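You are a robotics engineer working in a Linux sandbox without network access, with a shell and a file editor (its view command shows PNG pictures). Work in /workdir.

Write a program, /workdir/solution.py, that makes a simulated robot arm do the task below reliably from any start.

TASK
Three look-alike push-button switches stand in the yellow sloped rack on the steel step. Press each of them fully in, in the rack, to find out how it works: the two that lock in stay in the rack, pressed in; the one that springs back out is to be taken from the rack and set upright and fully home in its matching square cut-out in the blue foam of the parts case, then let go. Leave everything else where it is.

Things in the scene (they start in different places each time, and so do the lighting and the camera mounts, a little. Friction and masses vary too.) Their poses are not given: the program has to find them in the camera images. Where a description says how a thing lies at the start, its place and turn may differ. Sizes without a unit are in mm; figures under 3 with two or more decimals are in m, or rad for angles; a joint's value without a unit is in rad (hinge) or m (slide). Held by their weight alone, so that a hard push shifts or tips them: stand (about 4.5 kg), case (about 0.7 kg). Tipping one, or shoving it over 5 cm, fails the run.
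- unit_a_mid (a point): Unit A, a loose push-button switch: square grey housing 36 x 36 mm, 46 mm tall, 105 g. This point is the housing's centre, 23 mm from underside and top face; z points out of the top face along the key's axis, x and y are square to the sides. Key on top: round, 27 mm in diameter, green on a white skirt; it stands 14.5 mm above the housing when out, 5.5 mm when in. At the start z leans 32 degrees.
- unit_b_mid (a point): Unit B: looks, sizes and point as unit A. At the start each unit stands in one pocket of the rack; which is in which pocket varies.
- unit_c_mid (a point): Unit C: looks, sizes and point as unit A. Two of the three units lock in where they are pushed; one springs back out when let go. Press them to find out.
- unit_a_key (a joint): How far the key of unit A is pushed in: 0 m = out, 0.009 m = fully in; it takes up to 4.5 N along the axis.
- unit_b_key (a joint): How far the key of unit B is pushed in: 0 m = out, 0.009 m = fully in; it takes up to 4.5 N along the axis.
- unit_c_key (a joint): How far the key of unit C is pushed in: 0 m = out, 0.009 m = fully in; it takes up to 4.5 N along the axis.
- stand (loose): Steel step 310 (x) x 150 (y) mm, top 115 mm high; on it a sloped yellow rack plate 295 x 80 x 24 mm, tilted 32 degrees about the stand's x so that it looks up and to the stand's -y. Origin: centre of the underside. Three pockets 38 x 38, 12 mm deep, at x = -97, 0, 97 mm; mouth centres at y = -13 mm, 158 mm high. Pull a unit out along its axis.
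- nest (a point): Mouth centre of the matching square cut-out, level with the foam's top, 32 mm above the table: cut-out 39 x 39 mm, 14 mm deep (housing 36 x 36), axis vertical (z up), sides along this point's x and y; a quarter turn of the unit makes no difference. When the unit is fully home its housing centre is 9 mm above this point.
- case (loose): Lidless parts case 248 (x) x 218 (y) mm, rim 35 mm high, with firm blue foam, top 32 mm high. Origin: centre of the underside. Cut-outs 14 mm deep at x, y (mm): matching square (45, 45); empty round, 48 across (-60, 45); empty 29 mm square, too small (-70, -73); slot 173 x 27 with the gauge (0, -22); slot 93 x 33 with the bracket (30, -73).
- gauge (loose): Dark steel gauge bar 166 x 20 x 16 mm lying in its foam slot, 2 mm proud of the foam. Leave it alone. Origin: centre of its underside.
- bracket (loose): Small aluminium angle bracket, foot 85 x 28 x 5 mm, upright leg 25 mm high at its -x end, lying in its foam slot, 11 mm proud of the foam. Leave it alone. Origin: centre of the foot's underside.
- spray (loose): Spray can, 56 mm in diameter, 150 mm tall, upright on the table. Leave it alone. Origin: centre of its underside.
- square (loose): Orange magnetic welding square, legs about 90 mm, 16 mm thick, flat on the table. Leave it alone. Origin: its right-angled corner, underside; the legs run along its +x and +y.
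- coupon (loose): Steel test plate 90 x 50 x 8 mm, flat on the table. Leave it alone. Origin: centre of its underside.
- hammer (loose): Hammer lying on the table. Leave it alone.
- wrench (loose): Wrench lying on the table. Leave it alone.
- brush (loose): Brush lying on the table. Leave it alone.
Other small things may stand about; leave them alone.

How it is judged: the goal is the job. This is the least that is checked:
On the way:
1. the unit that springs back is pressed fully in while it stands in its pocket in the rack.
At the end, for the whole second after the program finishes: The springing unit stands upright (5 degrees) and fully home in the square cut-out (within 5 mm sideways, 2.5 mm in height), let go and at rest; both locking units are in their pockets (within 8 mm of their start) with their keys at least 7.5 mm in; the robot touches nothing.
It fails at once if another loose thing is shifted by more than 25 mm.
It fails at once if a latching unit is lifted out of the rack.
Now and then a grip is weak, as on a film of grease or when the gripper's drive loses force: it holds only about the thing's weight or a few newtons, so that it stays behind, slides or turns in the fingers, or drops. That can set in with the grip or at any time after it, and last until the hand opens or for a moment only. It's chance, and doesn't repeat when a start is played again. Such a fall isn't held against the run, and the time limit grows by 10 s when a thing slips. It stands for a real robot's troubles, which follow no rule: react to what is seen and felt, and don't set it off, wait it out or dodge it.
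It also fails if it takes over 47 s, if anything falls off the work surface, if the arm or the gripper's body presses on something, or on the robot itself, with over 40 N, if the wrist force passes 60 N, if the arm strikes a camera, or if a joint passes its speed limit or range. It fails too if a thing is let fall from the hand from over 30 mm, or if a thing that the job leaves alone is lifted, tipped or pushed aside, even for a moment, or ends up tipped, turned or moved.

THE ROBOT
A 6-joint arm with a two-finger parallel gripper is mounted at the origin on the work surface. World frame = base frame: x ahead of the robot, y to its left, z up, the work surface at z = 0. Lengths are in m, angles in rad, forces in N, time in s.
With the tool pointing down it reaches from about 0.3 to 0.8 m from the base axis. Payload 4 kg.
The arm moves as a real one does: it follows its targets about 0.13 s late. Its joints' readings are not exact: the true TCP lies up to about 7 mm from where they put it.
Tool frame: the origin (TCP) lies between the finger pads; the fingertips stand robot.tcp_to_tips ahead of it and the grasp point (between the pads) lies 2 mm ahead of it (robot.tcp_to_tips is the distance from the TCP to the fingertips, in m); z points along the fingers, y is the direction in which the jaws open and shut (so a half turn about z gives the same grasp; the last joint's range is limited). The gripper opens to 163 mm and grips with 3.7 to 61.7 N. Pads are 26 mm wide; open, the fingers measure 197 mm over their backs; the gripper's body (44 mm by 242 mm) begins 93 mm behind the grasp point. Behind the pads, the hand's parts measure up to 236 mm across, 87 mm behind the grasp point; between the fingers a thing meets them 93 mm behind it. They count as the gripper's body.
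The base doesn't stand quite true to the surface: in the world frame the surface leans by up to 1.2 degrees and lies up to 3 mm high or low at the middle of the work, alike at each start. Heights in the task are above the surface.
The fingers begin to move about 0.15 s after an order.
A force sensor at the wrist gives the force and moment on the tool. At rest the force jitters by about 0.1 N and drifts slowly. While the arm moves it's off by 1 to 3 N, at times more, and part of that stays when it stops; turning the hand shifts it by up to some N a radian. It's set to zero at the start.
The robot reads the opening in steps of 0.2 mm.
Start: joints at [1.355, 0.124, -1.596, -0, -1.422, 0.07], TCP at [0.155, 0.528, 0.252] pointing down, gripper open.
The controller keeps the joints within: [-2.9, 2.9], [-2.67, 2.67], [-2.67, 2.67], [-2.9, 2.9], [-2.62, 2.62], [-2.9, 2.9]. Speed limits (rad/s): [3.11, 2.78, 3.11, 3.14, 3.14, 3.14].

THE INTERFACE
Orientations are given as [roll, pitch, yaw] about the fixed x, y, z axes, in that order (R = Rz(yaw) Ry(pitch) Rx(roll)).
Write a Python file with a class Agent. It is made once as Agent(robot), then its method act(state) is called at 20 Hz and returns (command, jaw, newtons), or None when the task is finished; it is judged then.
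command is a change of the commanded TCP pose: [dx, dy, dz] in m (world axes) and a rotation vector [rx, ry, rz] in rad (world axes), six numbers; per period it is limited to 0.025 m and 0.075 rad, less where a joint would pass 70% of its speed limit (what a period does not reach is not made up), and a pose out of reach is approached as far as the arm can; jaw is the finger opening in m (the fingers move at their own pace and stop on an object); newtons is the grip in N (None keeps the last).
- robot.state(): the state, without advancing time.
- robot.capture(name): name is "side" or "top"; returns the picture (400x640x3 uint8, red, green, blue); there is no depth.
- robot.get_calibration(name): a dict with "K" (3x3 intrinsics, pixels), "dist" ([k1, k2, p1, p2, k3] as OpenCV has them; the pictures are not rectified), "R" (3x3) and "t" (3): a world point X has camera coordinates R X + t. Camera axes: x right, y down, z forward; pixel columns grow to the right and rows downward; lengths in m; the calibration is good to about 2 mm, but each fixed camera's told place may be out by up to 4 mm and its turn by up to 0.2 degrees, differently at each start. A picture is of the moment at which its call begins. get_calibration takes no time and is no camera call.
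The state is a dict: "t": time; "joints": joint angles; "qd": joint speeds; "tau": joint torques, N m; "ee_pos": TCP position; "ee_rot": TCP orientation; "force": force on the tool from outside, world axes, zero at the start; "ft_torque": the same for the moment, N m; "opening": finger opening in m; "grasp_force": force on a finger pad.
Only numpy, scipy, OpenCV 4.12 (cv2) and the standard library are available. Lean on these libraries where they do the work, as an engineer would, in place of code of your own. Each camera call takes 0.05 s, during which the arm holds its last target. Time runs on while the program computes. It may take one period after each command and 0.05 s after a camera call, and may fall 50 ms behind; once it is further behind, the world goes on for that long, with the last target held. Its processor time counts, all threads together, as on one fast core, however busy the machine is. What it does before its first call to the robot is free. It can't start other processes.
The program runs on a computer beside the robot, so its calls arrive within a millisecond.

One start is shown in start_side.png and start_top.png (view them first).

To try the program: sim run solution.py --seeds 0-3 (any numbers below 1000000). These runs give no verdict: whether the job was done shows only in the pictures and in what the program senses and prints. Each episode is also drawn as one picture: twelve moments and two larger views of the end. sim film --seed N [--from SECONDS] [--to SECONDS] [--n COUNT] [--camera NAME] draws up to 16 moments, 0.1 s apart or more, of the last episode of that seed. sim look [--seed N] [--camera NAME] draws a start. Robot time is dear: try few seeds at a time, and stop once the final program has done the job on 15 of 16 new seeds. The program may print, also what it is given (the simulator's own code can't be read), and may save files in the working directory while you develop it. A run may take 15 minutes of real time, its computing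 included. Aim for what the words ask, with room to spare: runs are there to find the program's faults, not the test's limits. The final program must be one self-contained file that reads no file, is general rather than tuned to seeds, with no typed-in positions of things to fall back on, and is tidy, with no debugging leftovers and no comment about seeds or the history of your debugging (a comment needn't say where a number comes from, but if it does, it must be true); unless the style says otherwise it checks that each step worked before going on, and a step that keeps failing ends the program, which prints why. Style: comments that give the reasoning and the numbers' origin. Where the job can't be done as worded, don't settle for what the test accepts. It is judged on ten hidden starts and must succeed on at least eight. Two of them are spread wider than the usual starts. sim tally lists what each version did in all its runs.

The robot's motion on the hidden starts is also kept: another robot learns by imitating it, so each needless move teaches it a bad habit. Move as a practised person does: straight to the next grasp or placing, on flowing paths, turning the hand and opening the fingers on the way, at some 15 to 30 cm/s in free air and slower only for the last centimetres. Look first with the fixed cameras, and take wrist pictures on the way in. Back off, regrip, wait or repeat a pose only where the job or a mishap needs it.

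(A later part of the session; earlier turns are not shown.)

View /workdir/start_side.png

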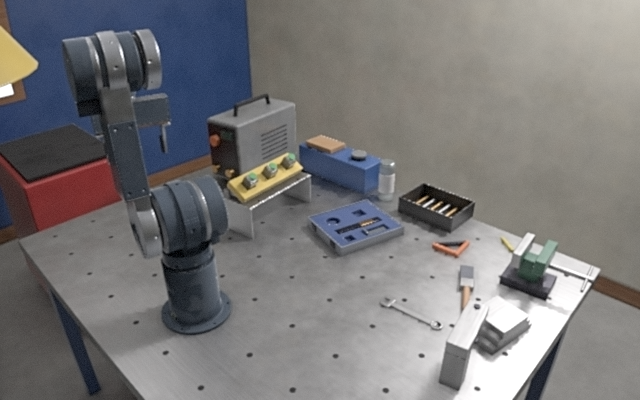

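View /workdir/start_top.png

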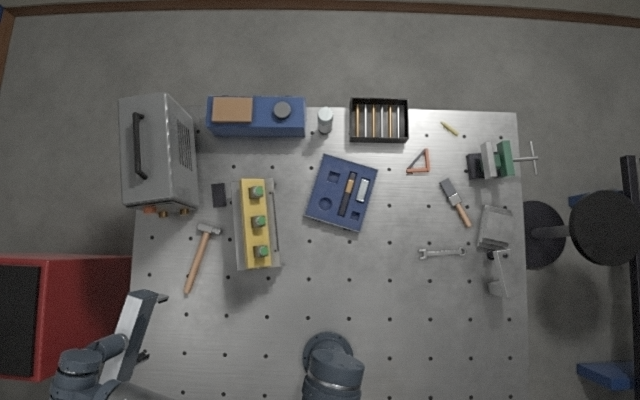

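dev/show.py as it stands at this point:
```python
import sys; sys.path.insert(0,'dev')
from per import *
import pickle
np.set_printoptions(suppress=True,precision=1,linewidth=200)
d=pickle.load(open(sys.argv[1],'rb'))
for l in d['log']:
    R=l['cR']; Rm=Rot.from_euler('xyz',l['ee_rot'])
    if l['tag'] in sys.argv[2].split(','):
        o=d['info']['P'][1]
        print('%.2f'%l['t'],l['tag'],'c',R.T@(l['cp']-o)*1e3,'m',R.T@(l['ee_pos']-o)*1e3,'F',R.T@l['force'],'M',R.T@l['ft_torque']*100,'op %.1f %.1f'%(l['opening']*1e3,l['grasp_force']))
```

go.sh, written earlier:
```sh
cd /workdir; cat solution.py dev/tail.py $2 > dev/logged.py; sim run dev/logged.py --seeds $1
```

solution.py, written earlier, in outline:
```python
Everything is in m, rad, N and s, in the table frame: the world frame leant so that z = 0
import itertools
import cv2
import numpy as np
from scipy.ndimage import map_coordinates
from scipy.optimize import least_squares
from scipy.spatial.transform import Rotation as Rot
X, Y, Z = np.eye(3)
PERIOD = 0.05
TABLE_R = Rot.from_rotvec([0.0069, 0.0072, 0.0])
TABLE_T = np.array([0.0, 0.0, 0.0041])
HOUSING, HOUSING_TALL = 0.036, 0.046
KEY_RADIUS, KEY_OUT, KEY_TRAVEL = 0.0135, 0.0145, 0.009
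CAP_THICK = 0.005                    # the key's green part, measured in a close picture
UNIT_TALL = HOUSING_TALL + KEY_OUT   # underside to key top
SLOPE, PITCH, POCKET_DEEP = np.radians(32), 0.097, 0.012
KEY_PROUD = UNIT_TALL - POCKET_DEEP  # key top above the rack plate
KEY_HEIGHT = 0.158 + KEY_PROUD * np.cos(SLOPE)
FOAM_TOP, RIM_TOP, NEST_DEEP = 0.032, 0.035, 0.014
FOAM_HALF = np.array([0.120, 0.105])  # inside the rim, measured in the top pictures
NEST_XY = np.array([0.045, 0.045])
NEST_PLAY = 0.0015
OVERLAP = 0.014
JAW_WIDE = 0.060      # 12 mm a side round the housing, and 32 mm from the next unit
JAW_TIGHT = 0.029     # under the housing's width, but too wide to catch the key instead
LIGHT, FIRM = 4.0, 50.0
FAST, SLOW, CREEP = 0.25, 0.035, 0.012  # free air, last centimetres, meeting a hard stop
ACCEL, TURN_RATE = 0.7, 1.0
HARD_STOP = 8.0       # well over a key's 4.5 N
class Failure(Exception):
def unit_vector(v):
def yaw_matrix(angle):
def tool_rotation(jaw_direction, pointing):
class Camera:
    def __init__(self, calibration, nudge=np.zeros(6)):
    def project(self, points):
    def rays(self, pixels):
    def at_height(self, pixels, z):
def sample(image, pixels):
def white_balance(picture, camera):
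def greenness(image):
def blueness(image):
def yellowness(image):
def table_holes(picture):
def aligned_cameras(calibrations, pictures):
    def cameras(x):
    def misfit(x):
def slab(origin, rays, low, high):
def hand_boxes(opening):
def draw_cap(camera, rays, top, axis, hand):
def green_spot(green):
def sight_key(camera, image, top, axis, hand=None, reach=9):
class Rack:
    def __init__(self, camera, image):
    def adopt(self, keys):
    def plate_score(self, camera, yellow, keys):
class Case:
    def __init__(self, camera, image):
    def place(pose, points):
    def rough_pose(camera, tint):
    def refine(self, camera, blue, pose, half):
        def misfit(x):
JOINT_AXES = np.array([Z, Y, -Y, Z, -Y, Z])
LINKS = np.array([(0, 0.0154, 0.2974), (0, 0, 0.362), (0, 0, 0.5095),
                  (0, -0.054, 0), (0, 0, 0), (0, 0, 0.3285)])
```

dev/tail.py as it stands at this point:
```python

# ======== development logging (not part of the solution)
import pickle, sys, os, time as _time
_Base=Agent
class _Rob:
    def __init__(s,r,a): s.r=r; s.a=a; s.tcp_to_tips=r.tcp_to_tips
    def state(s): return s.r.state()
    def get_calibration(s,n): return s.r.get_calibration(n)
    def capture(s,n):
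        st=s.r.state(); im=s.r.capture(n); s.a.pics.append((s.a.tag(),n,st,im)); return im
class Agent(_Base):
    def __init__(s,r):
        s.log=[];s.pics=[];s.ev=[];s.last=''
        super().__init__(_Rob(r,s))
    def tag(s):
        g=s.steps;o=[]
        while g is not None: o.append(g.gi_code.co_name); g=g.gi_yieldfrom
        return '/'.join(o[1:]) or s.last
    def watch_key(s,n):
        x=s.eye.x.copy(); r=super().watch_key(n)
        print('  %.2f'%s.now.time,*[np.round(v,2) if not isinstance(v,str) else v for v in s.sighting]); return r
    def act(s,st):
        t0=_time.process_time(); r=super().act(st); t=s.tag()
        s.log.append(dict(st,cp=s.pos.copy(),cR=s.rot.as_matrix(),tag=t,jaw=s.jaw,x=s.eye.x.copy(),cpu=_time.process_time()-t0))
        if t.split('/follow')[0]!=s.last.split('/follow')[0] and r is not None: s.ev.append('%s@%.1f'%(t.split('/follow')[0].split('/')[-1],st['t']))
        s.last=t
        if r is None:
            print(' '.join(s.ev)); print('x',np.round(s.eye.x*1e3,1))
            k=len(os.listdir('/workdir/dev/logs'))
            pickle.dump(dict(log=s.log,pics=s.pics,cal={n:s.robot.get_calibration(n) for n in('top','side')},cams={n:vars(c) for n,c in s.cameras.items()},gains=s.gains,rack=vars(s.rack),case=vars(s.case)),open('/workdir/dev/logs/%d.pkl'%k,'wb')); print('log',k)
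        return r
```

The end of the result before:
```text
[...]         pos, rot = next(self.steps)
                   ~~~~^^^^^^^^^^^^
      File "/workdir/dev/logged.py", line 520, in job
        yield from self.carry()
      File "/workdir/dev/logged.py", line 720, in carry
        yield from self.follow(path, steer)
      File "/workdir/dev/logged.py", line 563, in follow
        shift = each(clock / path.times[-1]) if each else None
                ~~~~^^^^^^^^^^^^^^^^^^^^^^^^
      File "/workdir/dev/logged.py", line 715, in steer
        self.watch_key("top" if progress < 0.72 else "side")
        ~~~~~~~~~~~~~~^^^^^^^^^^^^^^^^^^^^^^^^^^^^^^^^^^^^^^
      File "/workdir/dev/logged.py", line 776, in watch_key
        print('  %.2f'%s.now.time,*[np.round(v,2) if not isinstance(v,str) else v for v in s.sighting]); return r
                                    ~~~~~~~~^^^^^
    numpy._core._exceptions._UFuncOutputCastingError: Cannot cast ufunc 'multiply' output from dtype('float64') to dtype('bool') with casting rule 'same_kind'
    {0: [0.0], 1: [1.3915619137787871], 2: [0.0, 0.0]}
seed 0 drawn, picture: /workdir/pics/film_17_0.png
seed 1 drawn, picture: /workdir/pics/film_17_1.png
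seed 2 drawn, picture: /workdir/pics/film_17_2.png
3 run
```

```bash
cd /workdir; sed -i 's/np.round(v,2) if/np.round(v*1.0,2) if/' dev/tail.py; sh dev/go.sh 0
```

```text
seed 0: ran (15.45 s, 0.05 s of it while the program computed)
  peaks (forces smoothed over 0.04 s; joint_speed as a share of its limit): {'wrist_N': 25.76, 'joint_speed': 0.41}
  printed:
    {0: [1.4902817364782095], 1: [0.0], 2: [0.0]}
      9.70 top [ 0.15 -0.44] 58.75 55.94 1.0
      9.95 top [-0.07 -0.25] 61.87 55.23 1.0
      10.20 top [-0.27 -0.26] 60.73 56.25 1.0
      10.45 top [-0.32 -0.44] 58.87 52.6 1.0
      10.70 top [-0.03 -0.3 ] 58.41 51.78 1.0
      10.95 top [ 0.12 -0.21] 60.22 53.43 1.0
      11.20 side [ 0.05 -0.77] 29.85 35.59 0.0
      11.45 side [-0.25 -0.92] 28.64 36.55 0.0
    stop at depth 0.015085890055200325 aim [ 0.0001864  -0.00033981  0.01508589]
    find_springing@0.0 press@2.9 hop@3.6 press@4.7 hop@5.2 press@6.3 hop@6.9 take@8.6 hold@9.2 carry@9.4 insert@11.7 let_go@13.2 hold@14.0
    x [  5.1   0.3  -1.1   2.1   0.4  -0.    4.4  -0.3  -0.   -2.5   0.  -13.6]
    log 0
seed 0 drawn, picture: /workdir/pics/film_18_0.png
1 run
```

```bash
cd /workdir; cat > dev/show.py <<'E'
import sys; sys.path.insert(0,'.')
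from solution import *
import pickle
np.set_printoptions(suppress=True,precision=1,linewidth=200)
d=pickle.load(open('dev/logs/%s.pkl'%sys.argv[1],'rb'));o=None
for l in d['log']:
    if float(sys.argv[2])<=l['t']<=float(sys.argv[3]):
        n=Reading(l);R=l['cR']
        if o is None:o=n.pos
        print(' '.join(('%.2f %s c%s m%s F%s M%s op %.1f %.1f'%(l['t'],l['tag'].replace('find_springing/','').replace('/follow',''),R.T@(l['cp']-o)*1e3,R.T@(n.pos-o)*1e3,R.T@n.force,R.T@n.moment*100,n.opening*1e3,n.pad)).split()))
E
python3 dev/show.py 0 2.7 4; python3 dev/show.py 0 8.3 9.9; python3 dev/show.py 0 11.4 13.8; sh dev/go.sh 1-5
```

View /workdir/pics/film_18_0.png

```text
2.70 follow c[-5.5 8.6 18.2] m[0. 0. 0.] F[ 0.4 -0.4 -1. ] M[ -0.5 -46.1 0.3] op 0.5 0.0
2.75 follow c[-5.6 8.7 23.1] m[-2.8 3.2 4.3] F[ 1. -0.3 0.5] M[ 5.3 -41.7 -0.1] op 0.5 0.0
2.80 follow c[-5.6 8.7 26.2] m[-4.5 6.4 8.4] F[-0.2 0.7 -0.9] M[ 0.2 -44.7 1.4] op 0.5 0.0
2.85 follow c[-5.6 8.7 27.1] m[-5.2 8.8 13. ] F[ 0.1 0.5 -2.8] M[ -1.8 -44.3 0.4] op 0.5 0.0
2.90 press c[-5.6 8.7 28.8] m[-5.3 9.4 17.9] F[ 0.4 0.4 -2.1] M[ 0. -41.9 -0.7] op 0.5 0.0
2.95 press c[-5.6 8.7 30.6] m[-5.2 8.9 22. ] F[ 1.1 0.1 -1.4] M[ 3.2 -41.9 0.1] op 0.5 0.0
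3.00 press c[-5.6 8.7 32.3] m[-5.1 8.4 24.9] F[-0.2 -1.1 -2.2] M[ 6.3 -42.3 -1.1] op 0.5 0.0
3.05 press c[-5.6 8.7 34.1] m[-4.8 8.3 26.9] F[ 0.6 -0.6 -2.2] M[ 3.3 -41.2 0.3] op 0.5 0.0
3.10 press c[-5.6 8.7 35.8] m[-4.4 8.6 28.5] F[ 1.5 -0.1 -1.5] M[ 3.4 -40.7 0.4] op 0.5 0.0
3.15 press c[-5.6 8.7 37.6] m[-4.2 8.9 30. ] F[ 0.6 -0.2 -1.5] M[ 4.6 -41.5 0.9] op 0.5 0.0
3.20 press c[-5.6 8.7 39.3] m[-4.1 9.1 31.8] F[ 0.3 -0.6 -2. ] M[ 2.3 -42. -0.1] op 0.5 0.0
3.25 press c[-5.6 8.7 41.1] m[-4.2 9.1 33.7] F[ 0.7 -0.3 -2.2] M[ 3.6 -41.2 0.7] op 0.5 0.0
3.30 press c[-5.6 8.7 42.8] m[-4.3 9. 35.7] F[ 1. -0.2 -3.8] M[ 3.5 -30.3 2.1] op 0.5 0.9
3.35 press c[-5.6 8.7 43.4] m[-4.4 9. 37.6] F[ 1. -0.6 -4.8] M[ 3.7 -25. 3. ] op 0.5 1.3
3.40 press c[-5.6 8.7 44. ] m[-4.4 9. 39.5] F[ 1.7 -0.6 -5.3] M[ 2.4 -18.5 1.7] op 0.5 1.6
3.45 press c[-5.6 8.7 44.6] m[-4.4 9. 41.1] F[ 2.3 -0.3 -5.5] M[ -2.6 -13.8 0. ] op 0.5 1.8
3.50 press c[-5.6 8.7 45.2] m[-4.5 8.9 42.3] F[ 2.4 0.3 -5.1] M[-7.2 -6.7 1.3] op 0.5 2.0
3.55 press c[-5.6 8.7 45.8] m[-4.5 9. 43.1] F[ 2.2 0.2 -5.7] M[-3.2 -4. -0.3] op 0.5 2.1
3.60 press c[-5.6 8.7 46.4] m[-4.5 9. 43.7] F[ 2.5 -0.6 -6.1] M[-0.2 -1.9 2.1] op 0.5 2.4
3.65 hop c[-5.6 8.7 45.5] m[-4.3 9.1 43.9] F[ 3.5 -1.9 -17.5] M[44.5 16.2 3.6] op 0.5 8.1
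3.70 hop c[-5.6 8.7 42.9] m[-4.2 9.1 44. ] F[ 1.8 -3.2 -22. ] M[ 81.5 -25.8 3.8] op 0.5 10.2
3.75 hop c[-5.6 8.7 38.6] m[-4.2 9.1 44. ] F[ 1.3 -3.2 -22.3] M[ 83. -34.6 1.2] op 0.5 10.4
3.80 hop c[-5.6 8.8 32.4] m[-4.2 9.1 44. ] F[ 1.3 -3.3 -22.4] M[ 81.6 -36.3 1.5] op 0.5 10.4
3.85 hop c[-5.6 9.9 26. ] m[-4.3 8.8 43.8] F[ 2.4 2.1 -13.4] M[-32.3 -11.4 0.7] op 0.5 6.0
3.90 hop c[-5.6 12.2 21.2] m[-4.6 7.7 42.5] F[ 1.5 1.6 -4.4] M[-42.8 -11.1 -0.8] op 0.5 2.0
3.95 hop c[-5.6 15.8 17.7] m[-4.6 6.9 39.1] F[ 1.2 1.7 -3. ] M[-52.2 -34.1 -1.5] op 0.5 1.5
4.00 hop c[-5.6 20.7 15.5] m[-4.4 7.2 33.7] F[ 0.9 -1.7 -1. ] M[ 3.1 -43.2 -0.5] op 0.5 0.0
8.30 hop c[-0.3 -5. 27.7] m[0. 0. 0.] F[ 0.3 -0.4 -3. ] M[ 9.3 -41.6 1.8] op 60.0 0.0
8.35 hop c[-0.3 -5. 34.7] m[ 0.3 -1.7 5.6] F[-0.1 -1.7 -4. ] M[ 3.6 -42.6 0.6] op 60.0 0.0
8.40 hop c[-0.3 -5. 40. ] m[ 0.6 -2.6 12.8] F[ 1.1 -0.6 -3.6] M[ 6.8 -39.8 1.4] op 60.0 0.0
8.45 hop c[-0.3 -5. 43.5] m[ 0.7 -3.3 21. ] F[ 0.5 -2.1 -2.4] M[ 2.2 -40.8 1.1] op 60.0 0.0
8.50 hop c[-0.3 -5. 45. ] m[ 0.4 -4.1 29.2] F[ 0.8 -0.7 -1.3] M[ 4.5 -41.2 0.4] op 60.0 0.0
8.55 hop c[-0.3 -5. 45.6] m[ 0. -4.9 36.3] F[-0. -0. -0.9] M[ 5.1 -41.2 0.1] op 60.0 0.0
8.60 take c[-0.3 -5. 45.6] m[-0.4 -5.6 41.5] F[-0.2 -0.2 -0.6] M[ 4.1 -43.5 0.2] op 60.0 0.0
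8.65 take c[-0.3 -5. 45.6] m[-0.5 -5.9 44.6] F[-1. -0.5 -1. ] M[ 3.9 -42.2 0. ] op 60.0 0.0
8.70 take c[-0.3 -5. 45.6] m[-0.4 -5.8 45.7] F[ 0.3 -0.6 -1.5] M[ 5.4 -42.5 0.4] op 60.0 0.0
8.75 take c[-0.3 -5. 45.6] m[-0.1 -5.4 45.8] F[ 0.9 -0.3 -1.6] M[ 2.5 -39.9 1.6] op 60.0 0.0
8.80 take c[-0.3 -5. 45.6] m[-0.1 -5.1 45.8] F[ 0.7 -0.3 -1.7] M[ 2.3 -42.3 0.9] op 55.7 0.0
8.85 take c[-0.3 -5. 45.6] m[-0.1 -5. 45.8] F[ 0.7 -0.6 -1.5] M[ 3.4 -41.8 -0.3] op 47.9 0.0
8.90 take c[-0.3 -7. 45.6] m[-0. -5.1 45.7] F[-0.5 -5.3 -6. ] M[127.1 -60.1 3.4] op 41.1 3.2
8.95 take c[-0.3 -7. 45.6] m[ 0. -5.2 45.6] F[-1.3 -8.6 -7.4] M[177.8 -82.9 -0. ] op 40.5 4.0
9.00 take c[-0.3 -7.5 45.6] m[ 0. -5.6 45.6] F[-1. -8.4 -7.6] M[179.8 -78.2 0.7] op 39.8 4.0
9.05 take c[-0.3 -7.5 45.6] m[-0. -6.2 45.6] F[-0.3 -8.9 -7.5] M[181.3 -58.4 1.9] op 38.5 4.0
9.10 take c[-0.3 -7.4 45.6] m[-0. -6.9 45.5] F[ 0.5 -8.9 -6.9] M[180.5 -46.1 4.7] op 37.1 4.0
9.15 take c[-0.3 -7.4 45.6] m[-0. -7.3 45.4] F[ 0.1 -7.8 -5.6] M[158.5 -56.5 4. ] op 36.0 4.2
9.20 take/hold c[-0.3 -7.4 45.6] m[ 0. -7.5 45.3] F[-0.3 -1.6 -0.6] M[ 30.2 -59.2 2.8] op 36.0 4.0
9.25 take/hold c[-0.3 -7.4 45.6] m[ 0. -7.5 45.3] F[ 0. -1.6 -0.7] M[ 26.7 -55.8 1.8] op 35.7 50.0
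9.30 take/hold c[-0.3 -7.4 45.6] m[ 0. -7.5 45.3] F[-0. -1.5 -0.8] M[ 27. -56.4 2.5] op 35.7 50.0
9.35 take/hold c[-0.3 -7.4 45.6] m[ 0. -7.5 45.3] F[-0. -1.5 -0.7] M[ 27.5 -57.9 2.7] op 35.7 50.0
9.40 carry c[-0.3 -7.4 44.1] m[ 0. -7.5 45.3] F[-0. -1.5 -0.7] M[ 28. -56.2 1.4] op 35.7 50.0
9.45 carry c[-0.3 -7.4 42. ] m[ 0.1 -7.5 45.3] F[-0.2 -1.7 -0.7] M[ 30.5 -61.5 2.4] op 35.7 50.0
9.50 carry c[-0.3 -7.4 37.6] m[ 0.1 -7.4 45.2] F[-0.3 -2.5 -0.3] M[ 45.7 -60. 3.4] op 35.7 50.0
9.55 carry c[-0.3 -7.4 31.6] m[ 0.3 -7.5 44.9] F[-0.5 -1.2 0. ] M[ 25.9 -61. 2.8] op 35.7 50.0
9.60 carry c[-0.3 -7.4 23.7] m[ 0.7 -8.3 44. ] F[ 0.2 0.7 -0.8] M[ 2.6 -57.3 1.6] op 35.7 50.0
9.65 carry c[-1. -7.4 14.8] m[ 1. -9.3 41.3] F[-0.6 6.3 1.3] M[-144. -58.4 2.4] op 35.7 49.9
9.70 carry c[-7. -7.4 0.1] m[ 1.5 -9.3 36. ] F[0.6 2.9 1.5] M[-75.7 -51. 2.2] op 35.7 49.9
9.80 carry c[-12.3 -7.4 -6. ] m[ 1.4 -8.5 20.6] F[ 1. -0.7 -1. ] M[ 2.2 -50.9 0.6] op 35.7 50.0
9.85 carry c[-19.6 -7.4 -11.4] m[ 0.4 -7.5 12.9] F[ 1.5 -0.5 -0.8] M[ -1.5 -46. 0.1] op 35.7 50.0
9.90 carry c[-28.6 -6.5 -17.1] m[-2.8 -7.4 4.4] F[ 1. -2.2 0.2] M[ 5.8 -47.5 1.4] op 35.7 50.0
11.40 carry c[-1.2 -1.6 47. ] m[0. 0. 0.] F[-1.4 0.8 1.5] M[-6.2 -9.5 -0.4] op 35.7 50.0
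11.45 carry c[-1.3 -1.6 59.1] m[-1.1 0.7 13.5] F[-1.3 0.3 3.7] M[-2.9 -2.8 -1.6] op 35.7 50.0
11.55 carry c[-1.3 -1.6 62.3] m[-1.9 -1.4 36.4] F[-0.2 -1.4 2.8] M[8. 0.1 1.1] op 35.7 50.0
11.60 carry c[-1.3 -1.6 63.5] m[-2.4 -1.3 43.7] F[-0.2 -1.3 1.4] M[ 6. -1.7 -0.9] op 35.7 50.0
11.65 insert c[-1.3 -1.6 65.3] m[-2.6 -0.4 50.1] F[-0.3 0.5 0.3] M[-2.2 -1.8 0.2] op 35.7 50.0
11.70 insert c[-1.3 -1.6 67. ] m[-2.5 -0.5 55.3] F[-1. -0.7 1.2] M[ 0.9 -1.2 -1. ] op 35.7 50.0
11.75 insert c[-1.3 -1.6 68.8] m[-2.1 -0.9 59.1] F[-1. -0.1 1.4] M[ 3.2 -0.5 -0.2] op 35.7 50.0
11.80 insert c[-1.3 -1.6 70.5] m[-1.8 -1. 61.7] F[-0. -0.8 1.2] M[2.5 0.3 0.3] op 35.7 50.0
11.85 insert c[-1.3 -1.6 71.1] m[-1.6 -0.7 63.5] F[-0.5 -0.7 0.8] M[ 2.4 -0.8 1. ] op 35.7 50.0
11.90 insert c[-1.3 -1.6 71.7] m[-1.4 -0.5 65.1] F[-0.2 0.1 1.2] M[ 1.6 -0.7 -0.3] op 35.7 50.0
11.95 insert c[-1.3 -1.8 72.3] m[-1.2 -0.5 66.7] F[-0.2 0.7 1.5] M[ 1. -0.8 -0.1] op 35.7 50.0
12.00 insert c[-1.3 -1.9 72.9] m[-1.1 -0.7 68.1] F[-0.4 -0.1 1.7] M[ 1.5 -1.9 -0.8] op 35.7 50.0
12.05 insert c[-1.4 -2. 73.5] m[-1. -1. 69.3] F[ 0.2 -0.5 1.8] M[ 2.1 -1.3 0.2] op 35.7 50.0
12.10 insert c[-1.4 -2.1 74.1] m[-0.9 -1.2 70.3] F[ 0. -0.4 1.5] M[1.8 0.6 0.2] op 35.7 50.0
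12.15 insert c[-1.5 -2.1 74.7] m[-0.9 -1.4 71.1] F[-0. -0. 1.2] M[ 2. -1.8 0.4] op 35.7 50.0
12.20 insert c[-1.6 -2.1 75.3] m[-0.9 -1.6 71.8] F[-0.2 -0.3 0.8] M[ 1.6 -0.8 -0.1] op 35.7 50.0
12.25 insert c[-1.6 -2.1 75.9] m[-0.9 -1.7 72.5] F[ 0.5 -0.5 1.1] M[ 2.5 -0.8 -0.9] op 35.7 50.0
12.30 insert c[-1.7 -2.1 76.5] m[-0.9 -1.8 73.2] F[ 0.2 -0.8 1.3] M[2.5 1.1 0.1] op 35.7 50.0
12.35 insert c[-1.7 -2.1 77.1] m[-0.9 -1.8 73.8] F[ 0.5 -0.3 1.3] M[ 2.7 0.7 -0.6] op 35.7 50.0
12.40 insert c[-1.7 -2.1 77.7] m[-0.9 -1.8 74.5] F[ 0.3 -1. 1.3] M[ 1.9 -1. 1. ] op 35.7 50.0
12.45 insert c[-1.7 -2.1 79.5] m[-0.9 -1.8 75.2] F[ 0.1 -1.1 0.7] M[ 1.7 -0.4 0.5] op 35.7 50.0
12.50 insert c[-1.7 -2.1 81.2] m[-0.9 -1.8 75.9] F[ 0.5 -0.6 1.1] M[ 3.5 0.3 -0.3] op 35.7 50.0
12.55 insert c[-1.7 -2.1 83. ] m[-0.9 -1.8 76.7] F[ 0.5 -0.6 0.6] M[ 2.9 -1. -1. ] op 35.7 50.0
12.60 insert c[-1.7 -2.1 84.7] m[-1. -1.6 77.9] F[ 0.7 -0.2 0.5] M[1. 0.4 1.4] op 35.7 50.0
12.65 insert c[-1.7 -2.1 85.3] m[-1. -1.6 79.5] F[ 0.3 -0.4 0.7] M[ 2.1 -1.2 -0.2] op 35.7 50.0
12.70 insert c[-1.7 -2.1 85.9] m[-1. -1.8 81.3] F[-0.7 -0.5 1.1] M[ 0.9 -0.8 0.4] op 35.7 50.0
12.75 insert c[-1.7 -2.1 86.5] m[-1. -2. 83.1] F[-0.3 -1.1 0.8] M[ 1.4 -0.3 0.9] op 35.7 50.0
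12.80 insert c[-1.7 -2.1 87.1] m[-0.9 -2.3 84.5] F[ 0.3 -0.9 1.3] M[ 2.8 0.8 -0. ] op 35.7 50.0
12.85 insert c[-1.7 -2.1 87.7] m[-0.9 -2.4 85.4] F[ 0.1 -0.8 1.2] M[ 1.9 1.4 -0.3] op 35.7 50.0
12.90 insert c[-1.7 -2.1 88.3] m[-0.9 -2.3 86. ] F[ 0.2 -0.5 1.2] M[ 2.4 -0.5 -0.2] op 35.7 50.0
12.95 insert c[-1.7 -2.1 88.9] m[-1. -2.1 86.3] F[-0.2 -0.5 0.9] M[ 1.3 -0.3 -0.8] op 35.7 50.0
13.00 insert c[-1.7 -2.1 89.5] m[-1. -1.9 86.7] F[-0.3 -0.3 1. ] M[2.1 0.5 1. ] op 35.7 50.0
13.05 insert c[-1.7 -2.1 90.1] m[-1. -1.8 87.1] F[-0.2 -0.3 0.9] M[ 0.7 -0.2 0. ] op 35.7 50.0
13.10 insert c[-1.7 -2.1 90.7] m[-1. -1.8 87.6] F[ 0.4 -0.3 1.2] M[ 2.6 0. -0.7] op 35.7 50.0
13.15 insert c[-1.7 -2.1 91.3] m[-1. -1.8 88.2] F[-0.1 -0. 1. ] M[0.4 0.6 0.7] op 35.7 50.0
13.20 let_go c[-1.7 -2.1 91.3] m[-1. -1.8 88.6] F[ 2.5 -4.2 -17. ] M[66.2 48.7 -0.9] op 35.7 50.0
13.25 let_go c[-1.7 -2.1 91.3] m[-1.1 -1.8 89. ] F[ 0.9 -2.8 -9.1] M[61.9 15.1 1.5] op 36.0 4.0
13.30 let_go c[-1.7 -2.1 91.3] m[-1.1 -1.8 89.2] F[ 0.3 -2.7 -8.2] M[58. 8.6 1.6] op 36.0 4.0
13.35 let_go c[-1.7 -2.1 91.3] m[-1.1 -1.8 89.4] F[ 0.4 -2.9 -8.6] M[62. 8.1 3. ] op 36.0 4.0
13.40 let_go c[-1.7 -2.1 90.4] m[-1.2 -1.5 89.7] F[-0. 0. -0.5] M[-1.1 -0.4 -1. ] op 40.2 0.0
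13.45 let_go c[-1.7 -2.1 87.8] m[-1.1 -1.6 90.1] F[ 0.4 -0.7 -0.6] M[ 2.5 -0. -0.5] op 46.3 0.0
13.50 let_go c[-1.7 -2. 83.4] m[-1.1 -1.8 90.3] F[ 0.1 -0.8 0. ] M[ 4. -0.3 -0.8] op 48.7 0.0
13.55 let_go c[-1.7 -2. 77.3] m[-1.1 -1.8 90.3] F[ 0.1 -0.4 -0. ] M[ 0.6 -1.3 -0.6] op 49.6 0.0
13.60 let_go c[-1.7 -2. 69.4] m[-1. -2.7 89.9] F[ 0.2 -0.3 1.2] M[-2.1 -1.3 0.1] op 49.8 0.0
13.65 let_go c[-1.7 -2. 59.8] m[-0.7 -4.7 88. ] F[-0.2 -1.3 1.5] M[ 2.9 -3.1 0.4] op 49.9 0.0
13.70 let_go c[-1.7 -2. 50.7] m[-0.5 -6.1 83.7] F[-0.1 -0.9 1.5] M[ 4.2 0.3 -0.4] op 49.9 0.0
13.75 let_go c[-1.7 -2. 43.4] m[-0.4 -6.1 76.3] F[ 0.6 -1.3 0.6] M[ 4. -0.6 0.2] op 49.9 0.0
13.80 let_go c[-1.7 -2. 37.7] m[-0.5 -5. 66.4] F[-2.1 -1.5 -1.1] M[ 2.9 -0. -0.7] op 49.9 0.0
seed 1: ran (14.5 s, 0.05 s of it while the program computed)
  peaks (forces smoothed over 0.04 s; joint_speed as a share of its limit): {'wrist_N': 18.76, 'joint_speed': 0.58}
  printed:
    {0: [0.0, 0.0], 1: [1.8711755914682726, 1.181040451338049], 2: [0.0]}
      8.65 top [-0.28 -0.44] 54.49 54.8 1.0
      8.90 top [-0.26 -0.04] 57.01 53.31 1.0
      9.15 top [-0.38 -0.1 ] 56.37 51.35 1.0
      9.40 top [-0.37 -0.04] 54.53 49.84 1.0
      9.65 top [-0.14 -0.08] 53.78 48.35 1.0
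      9.90 top [0. 0.] 42.74 0.0 0.0
      10.15 side [-1.19 -0.78] 15.35 33.11 0.0
      10.40 side [-0.95 -0.36] 18.92 32.82 0.0
    stop at depth 0.016846410070537304 aim [ 0.000296   -0.00028035  0.01684641]
    find_springing@0.0 press@2.6 hop@3.3 press@4.3 hop@4.9 press@6.0 hop@6.5 take@7.8 hold@8.2 carry@8.3 insert@10.6 let_go@12.2 hold@13.1
    x [  3.1   1.6  -2.6   0.5  -0.4  -0.    1.7   0.7  -1.   -0.1   0.  -13.3]
    log 1
seed 2: ran (13.75 s)
  peaks (forces smoothed over 0.04 s; joint_speed as a share of its limit): {'wrist_N': 41.87, 'joint_speed': 0.46}
  printed:
    {0: [0.0], 1: [1.3915619137787871], 2: [0.0, 0.0]}
      9.30 top [-0.25 -0.48] 52.72 50.18 1.0
      9.55 top [-0.32 -0.2 ] 54.81 49.93 1.0
      9.80 top [-0.47 -0.42] 54.12 51.52 1.0
      10.05 top [-0.28 -0.16] 52.11 46.58 1.0
      10.30 top [-0.47 -0.15] 53.27 41.09 1.0
      10.55 side [-1.02 -1.77] 10.28 29.76 0.0
      10.80 side [-0.97 -1.96] 12.49 32.06 0.0
      11.05 side [-0.5  -1.64] 13.2 29.92 0.0
    stop at depth 0.0040371484606145855 aim [-0.00024341 -0.00033429  0.00403715]
      12.40 side [-0.48 -1.65] 12.82 28.62 0.0
    Stopped: rim
    find_springing@0.0 press@2.9 hop@3.6 press@4.7 hop@5.2 press@6.2 hop@7.0 take@8.2 hold@8.8 carry@9.1 insert@11.2 hold@12.1
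    x [  3.3   1.6  -2.5   1.4   0.5  -0.    5.4   0.6  -1.4   0.4   0.  -14.4]
    log 4
seed 3: ran (14.25 s)
  peaks (forces smoothed over 0.04 s; joint_speed as a share of its limit): {'wrist_N': 17.9, 'joint_speed': 0.48}
  printed:
    {0: [0.0, 0.0], 1: [0.0, 0.0], 2: [1.8289738402563671, 1.1645323959925236]}
      9.40 top [-0.74 -0.29] 46.67 45.39 1.0
      9.65 top [-0.57 -0.57] 48.09 43.56 1.0
      9.90 top [-0.26 -0.33] 47.99 46.5 1.0
      10.15 top [-0.17 -0.29] 49.3 47.74 1.0
      10.40 top [ 0.2  -0.02] 50.58 46.38 1.0
      10.65 top [ 0.11 -0.36] 53.02 50.67 1.0
      10.90 top [0.27 0.07] 56.74 51.02 1.0
      11.15 side [ 0.18 -0.74] 17.3 29.47 0.0
      11.40 side [-0.07 -0.54] 22.02 29.99 0.0
      11.65 side [ 0.05 -0.54] 23.79 30.39 0.0
    stop at depth 0.0015744850836810625 aim [3.41030317e-04 6.08676416e-05 1.57448508e-03]
      12.90 side [ 0.01 -0.64] 23.16 31.34 0.0
    Stopped: rim
    find_springing@0.0 press@3.0 hop@3.7 press@4.8 hop@5.3 press@6.3 hop@7.0 take@8.2 hold@8.8 carry@9.1 insert@11.8 hold@12.6
    x [  6.    0.4  -0.2   1.8   1.6  -0.    2.5   2.1  -0.5  -4.8   0.  -13.2]
    log 3
seed 4: ran (13.3 s)
  peaks (forces smoothed over 0.04 s; joint_speed as a share of its limit): {'wrist_N': 26.49, 'joint_speed': 0.37}
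  printed:
    {0: [1.908080118264479, 1.4761962819466135], 1: [0.0, 0.0], 2: [0.0]}
      9.00 top [0.14 0.8 ] 42.7 58.13 1.0
      9.25 top [0.22 0.17] 48.04 62.18 1.0
      9.50 top [-0.46 -0.23] 55.95 60.36 1.0
      9.75 top [-0.76 -0.35] 59.3 56.0 1.0
      10.00 top [-2.42 -0.58] 56.32 39.23 0.0
      10.25 side [-0.06  0.19] 38.02 46.9 0.0
      10.50 side [0.13 0.37] 31.09 42.6 0.0
      10.75 side [0.41 0.01] 30.29 40.88 0.0
    stop at depth 0.0011836464274758395 aim [ 0.00011691 -0.00033621  0.00118365]
      11.95 side [0.26 0.12] 30.6 44.15 0.0
    Stopped: rim
    find_springing@0.0 press@2.3 hop@3.0 press@4.1 hop@4.8 press@5.8 hop@6.4 take@8.1 hold@8.5 carry@8.7 insert@10.8 hold@11.7
    x [  2.6   0.8  -4.1   2.3  -3.    0.   -0.1  -0.8   1.2   0.1   0.  -13.6]
    log 2
seed 5: ran (13.3 s)
  peaks (forces smoothed over 0.04 s; joint_speed as a share of its limit): {'wrist_N': 24.86, 'joint_speed': 0.52}
  printed:
    {0: [0.0], 1: [0.0], 2: [1.720035840626224, 1.1420783828361891]}
      8.60 top [-0.03  0.02] 51.56 62.61 1.0
      8.85 top [-0.25  0.03] 56.46 59.53 1.0
      9.10 top [-0.22  0.  ] 54.85 60.33 1.0
      9.35 top [-0.43 -0.08] 54.43 58.02 1.0
      9.60 top [-0.03 -0.37] 54.31 54.19 1.0
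      9.85 top [ 0.22 -0.19] 54.53 55.51 1.0
      10.10 side [-0.25 -0.83] 12.36 27.9 0.0
      10.35 side [-0.26 -0.79] 14.36 30.44 0.0
      10.60 side [-0.32 -0.95] 15.47 30.16 0.0
    stop at depth 0.002108466571767595 aim [ 8.11469529e-05 -4.29721513e-04  2.10846657e-03]
      11.95 side [-0.23 -0.82] 15.52 30.9 0.0
    Stopped: rim
    find_springing@0.0 press@2.5 hop@3.2 press@4.2 hop@4.8 press@5.8 hop@6.5 take@7.8 hold@8.1 carry@8.3 insert@10.8 hold@11.7
    x [  3.9   0.9  -1.7   1.3  -0.5   0.    0.9   0.8  -0.2  -1.8   0.  -14.5]
    log 5
seed 1 drawn, picture: /workdir/pics/film_23_1.png
seed 2 drawn, picture: /workdir/pics/film_23_2.png
seed 3 drawn, picture: /workdir/pics/film_23_3.png
seed 4 drawn, picture: /workdir/pics/film_23_4.png
seed 5 drawn, picture: /workdir/pics/film_23_5.png
5 run
```

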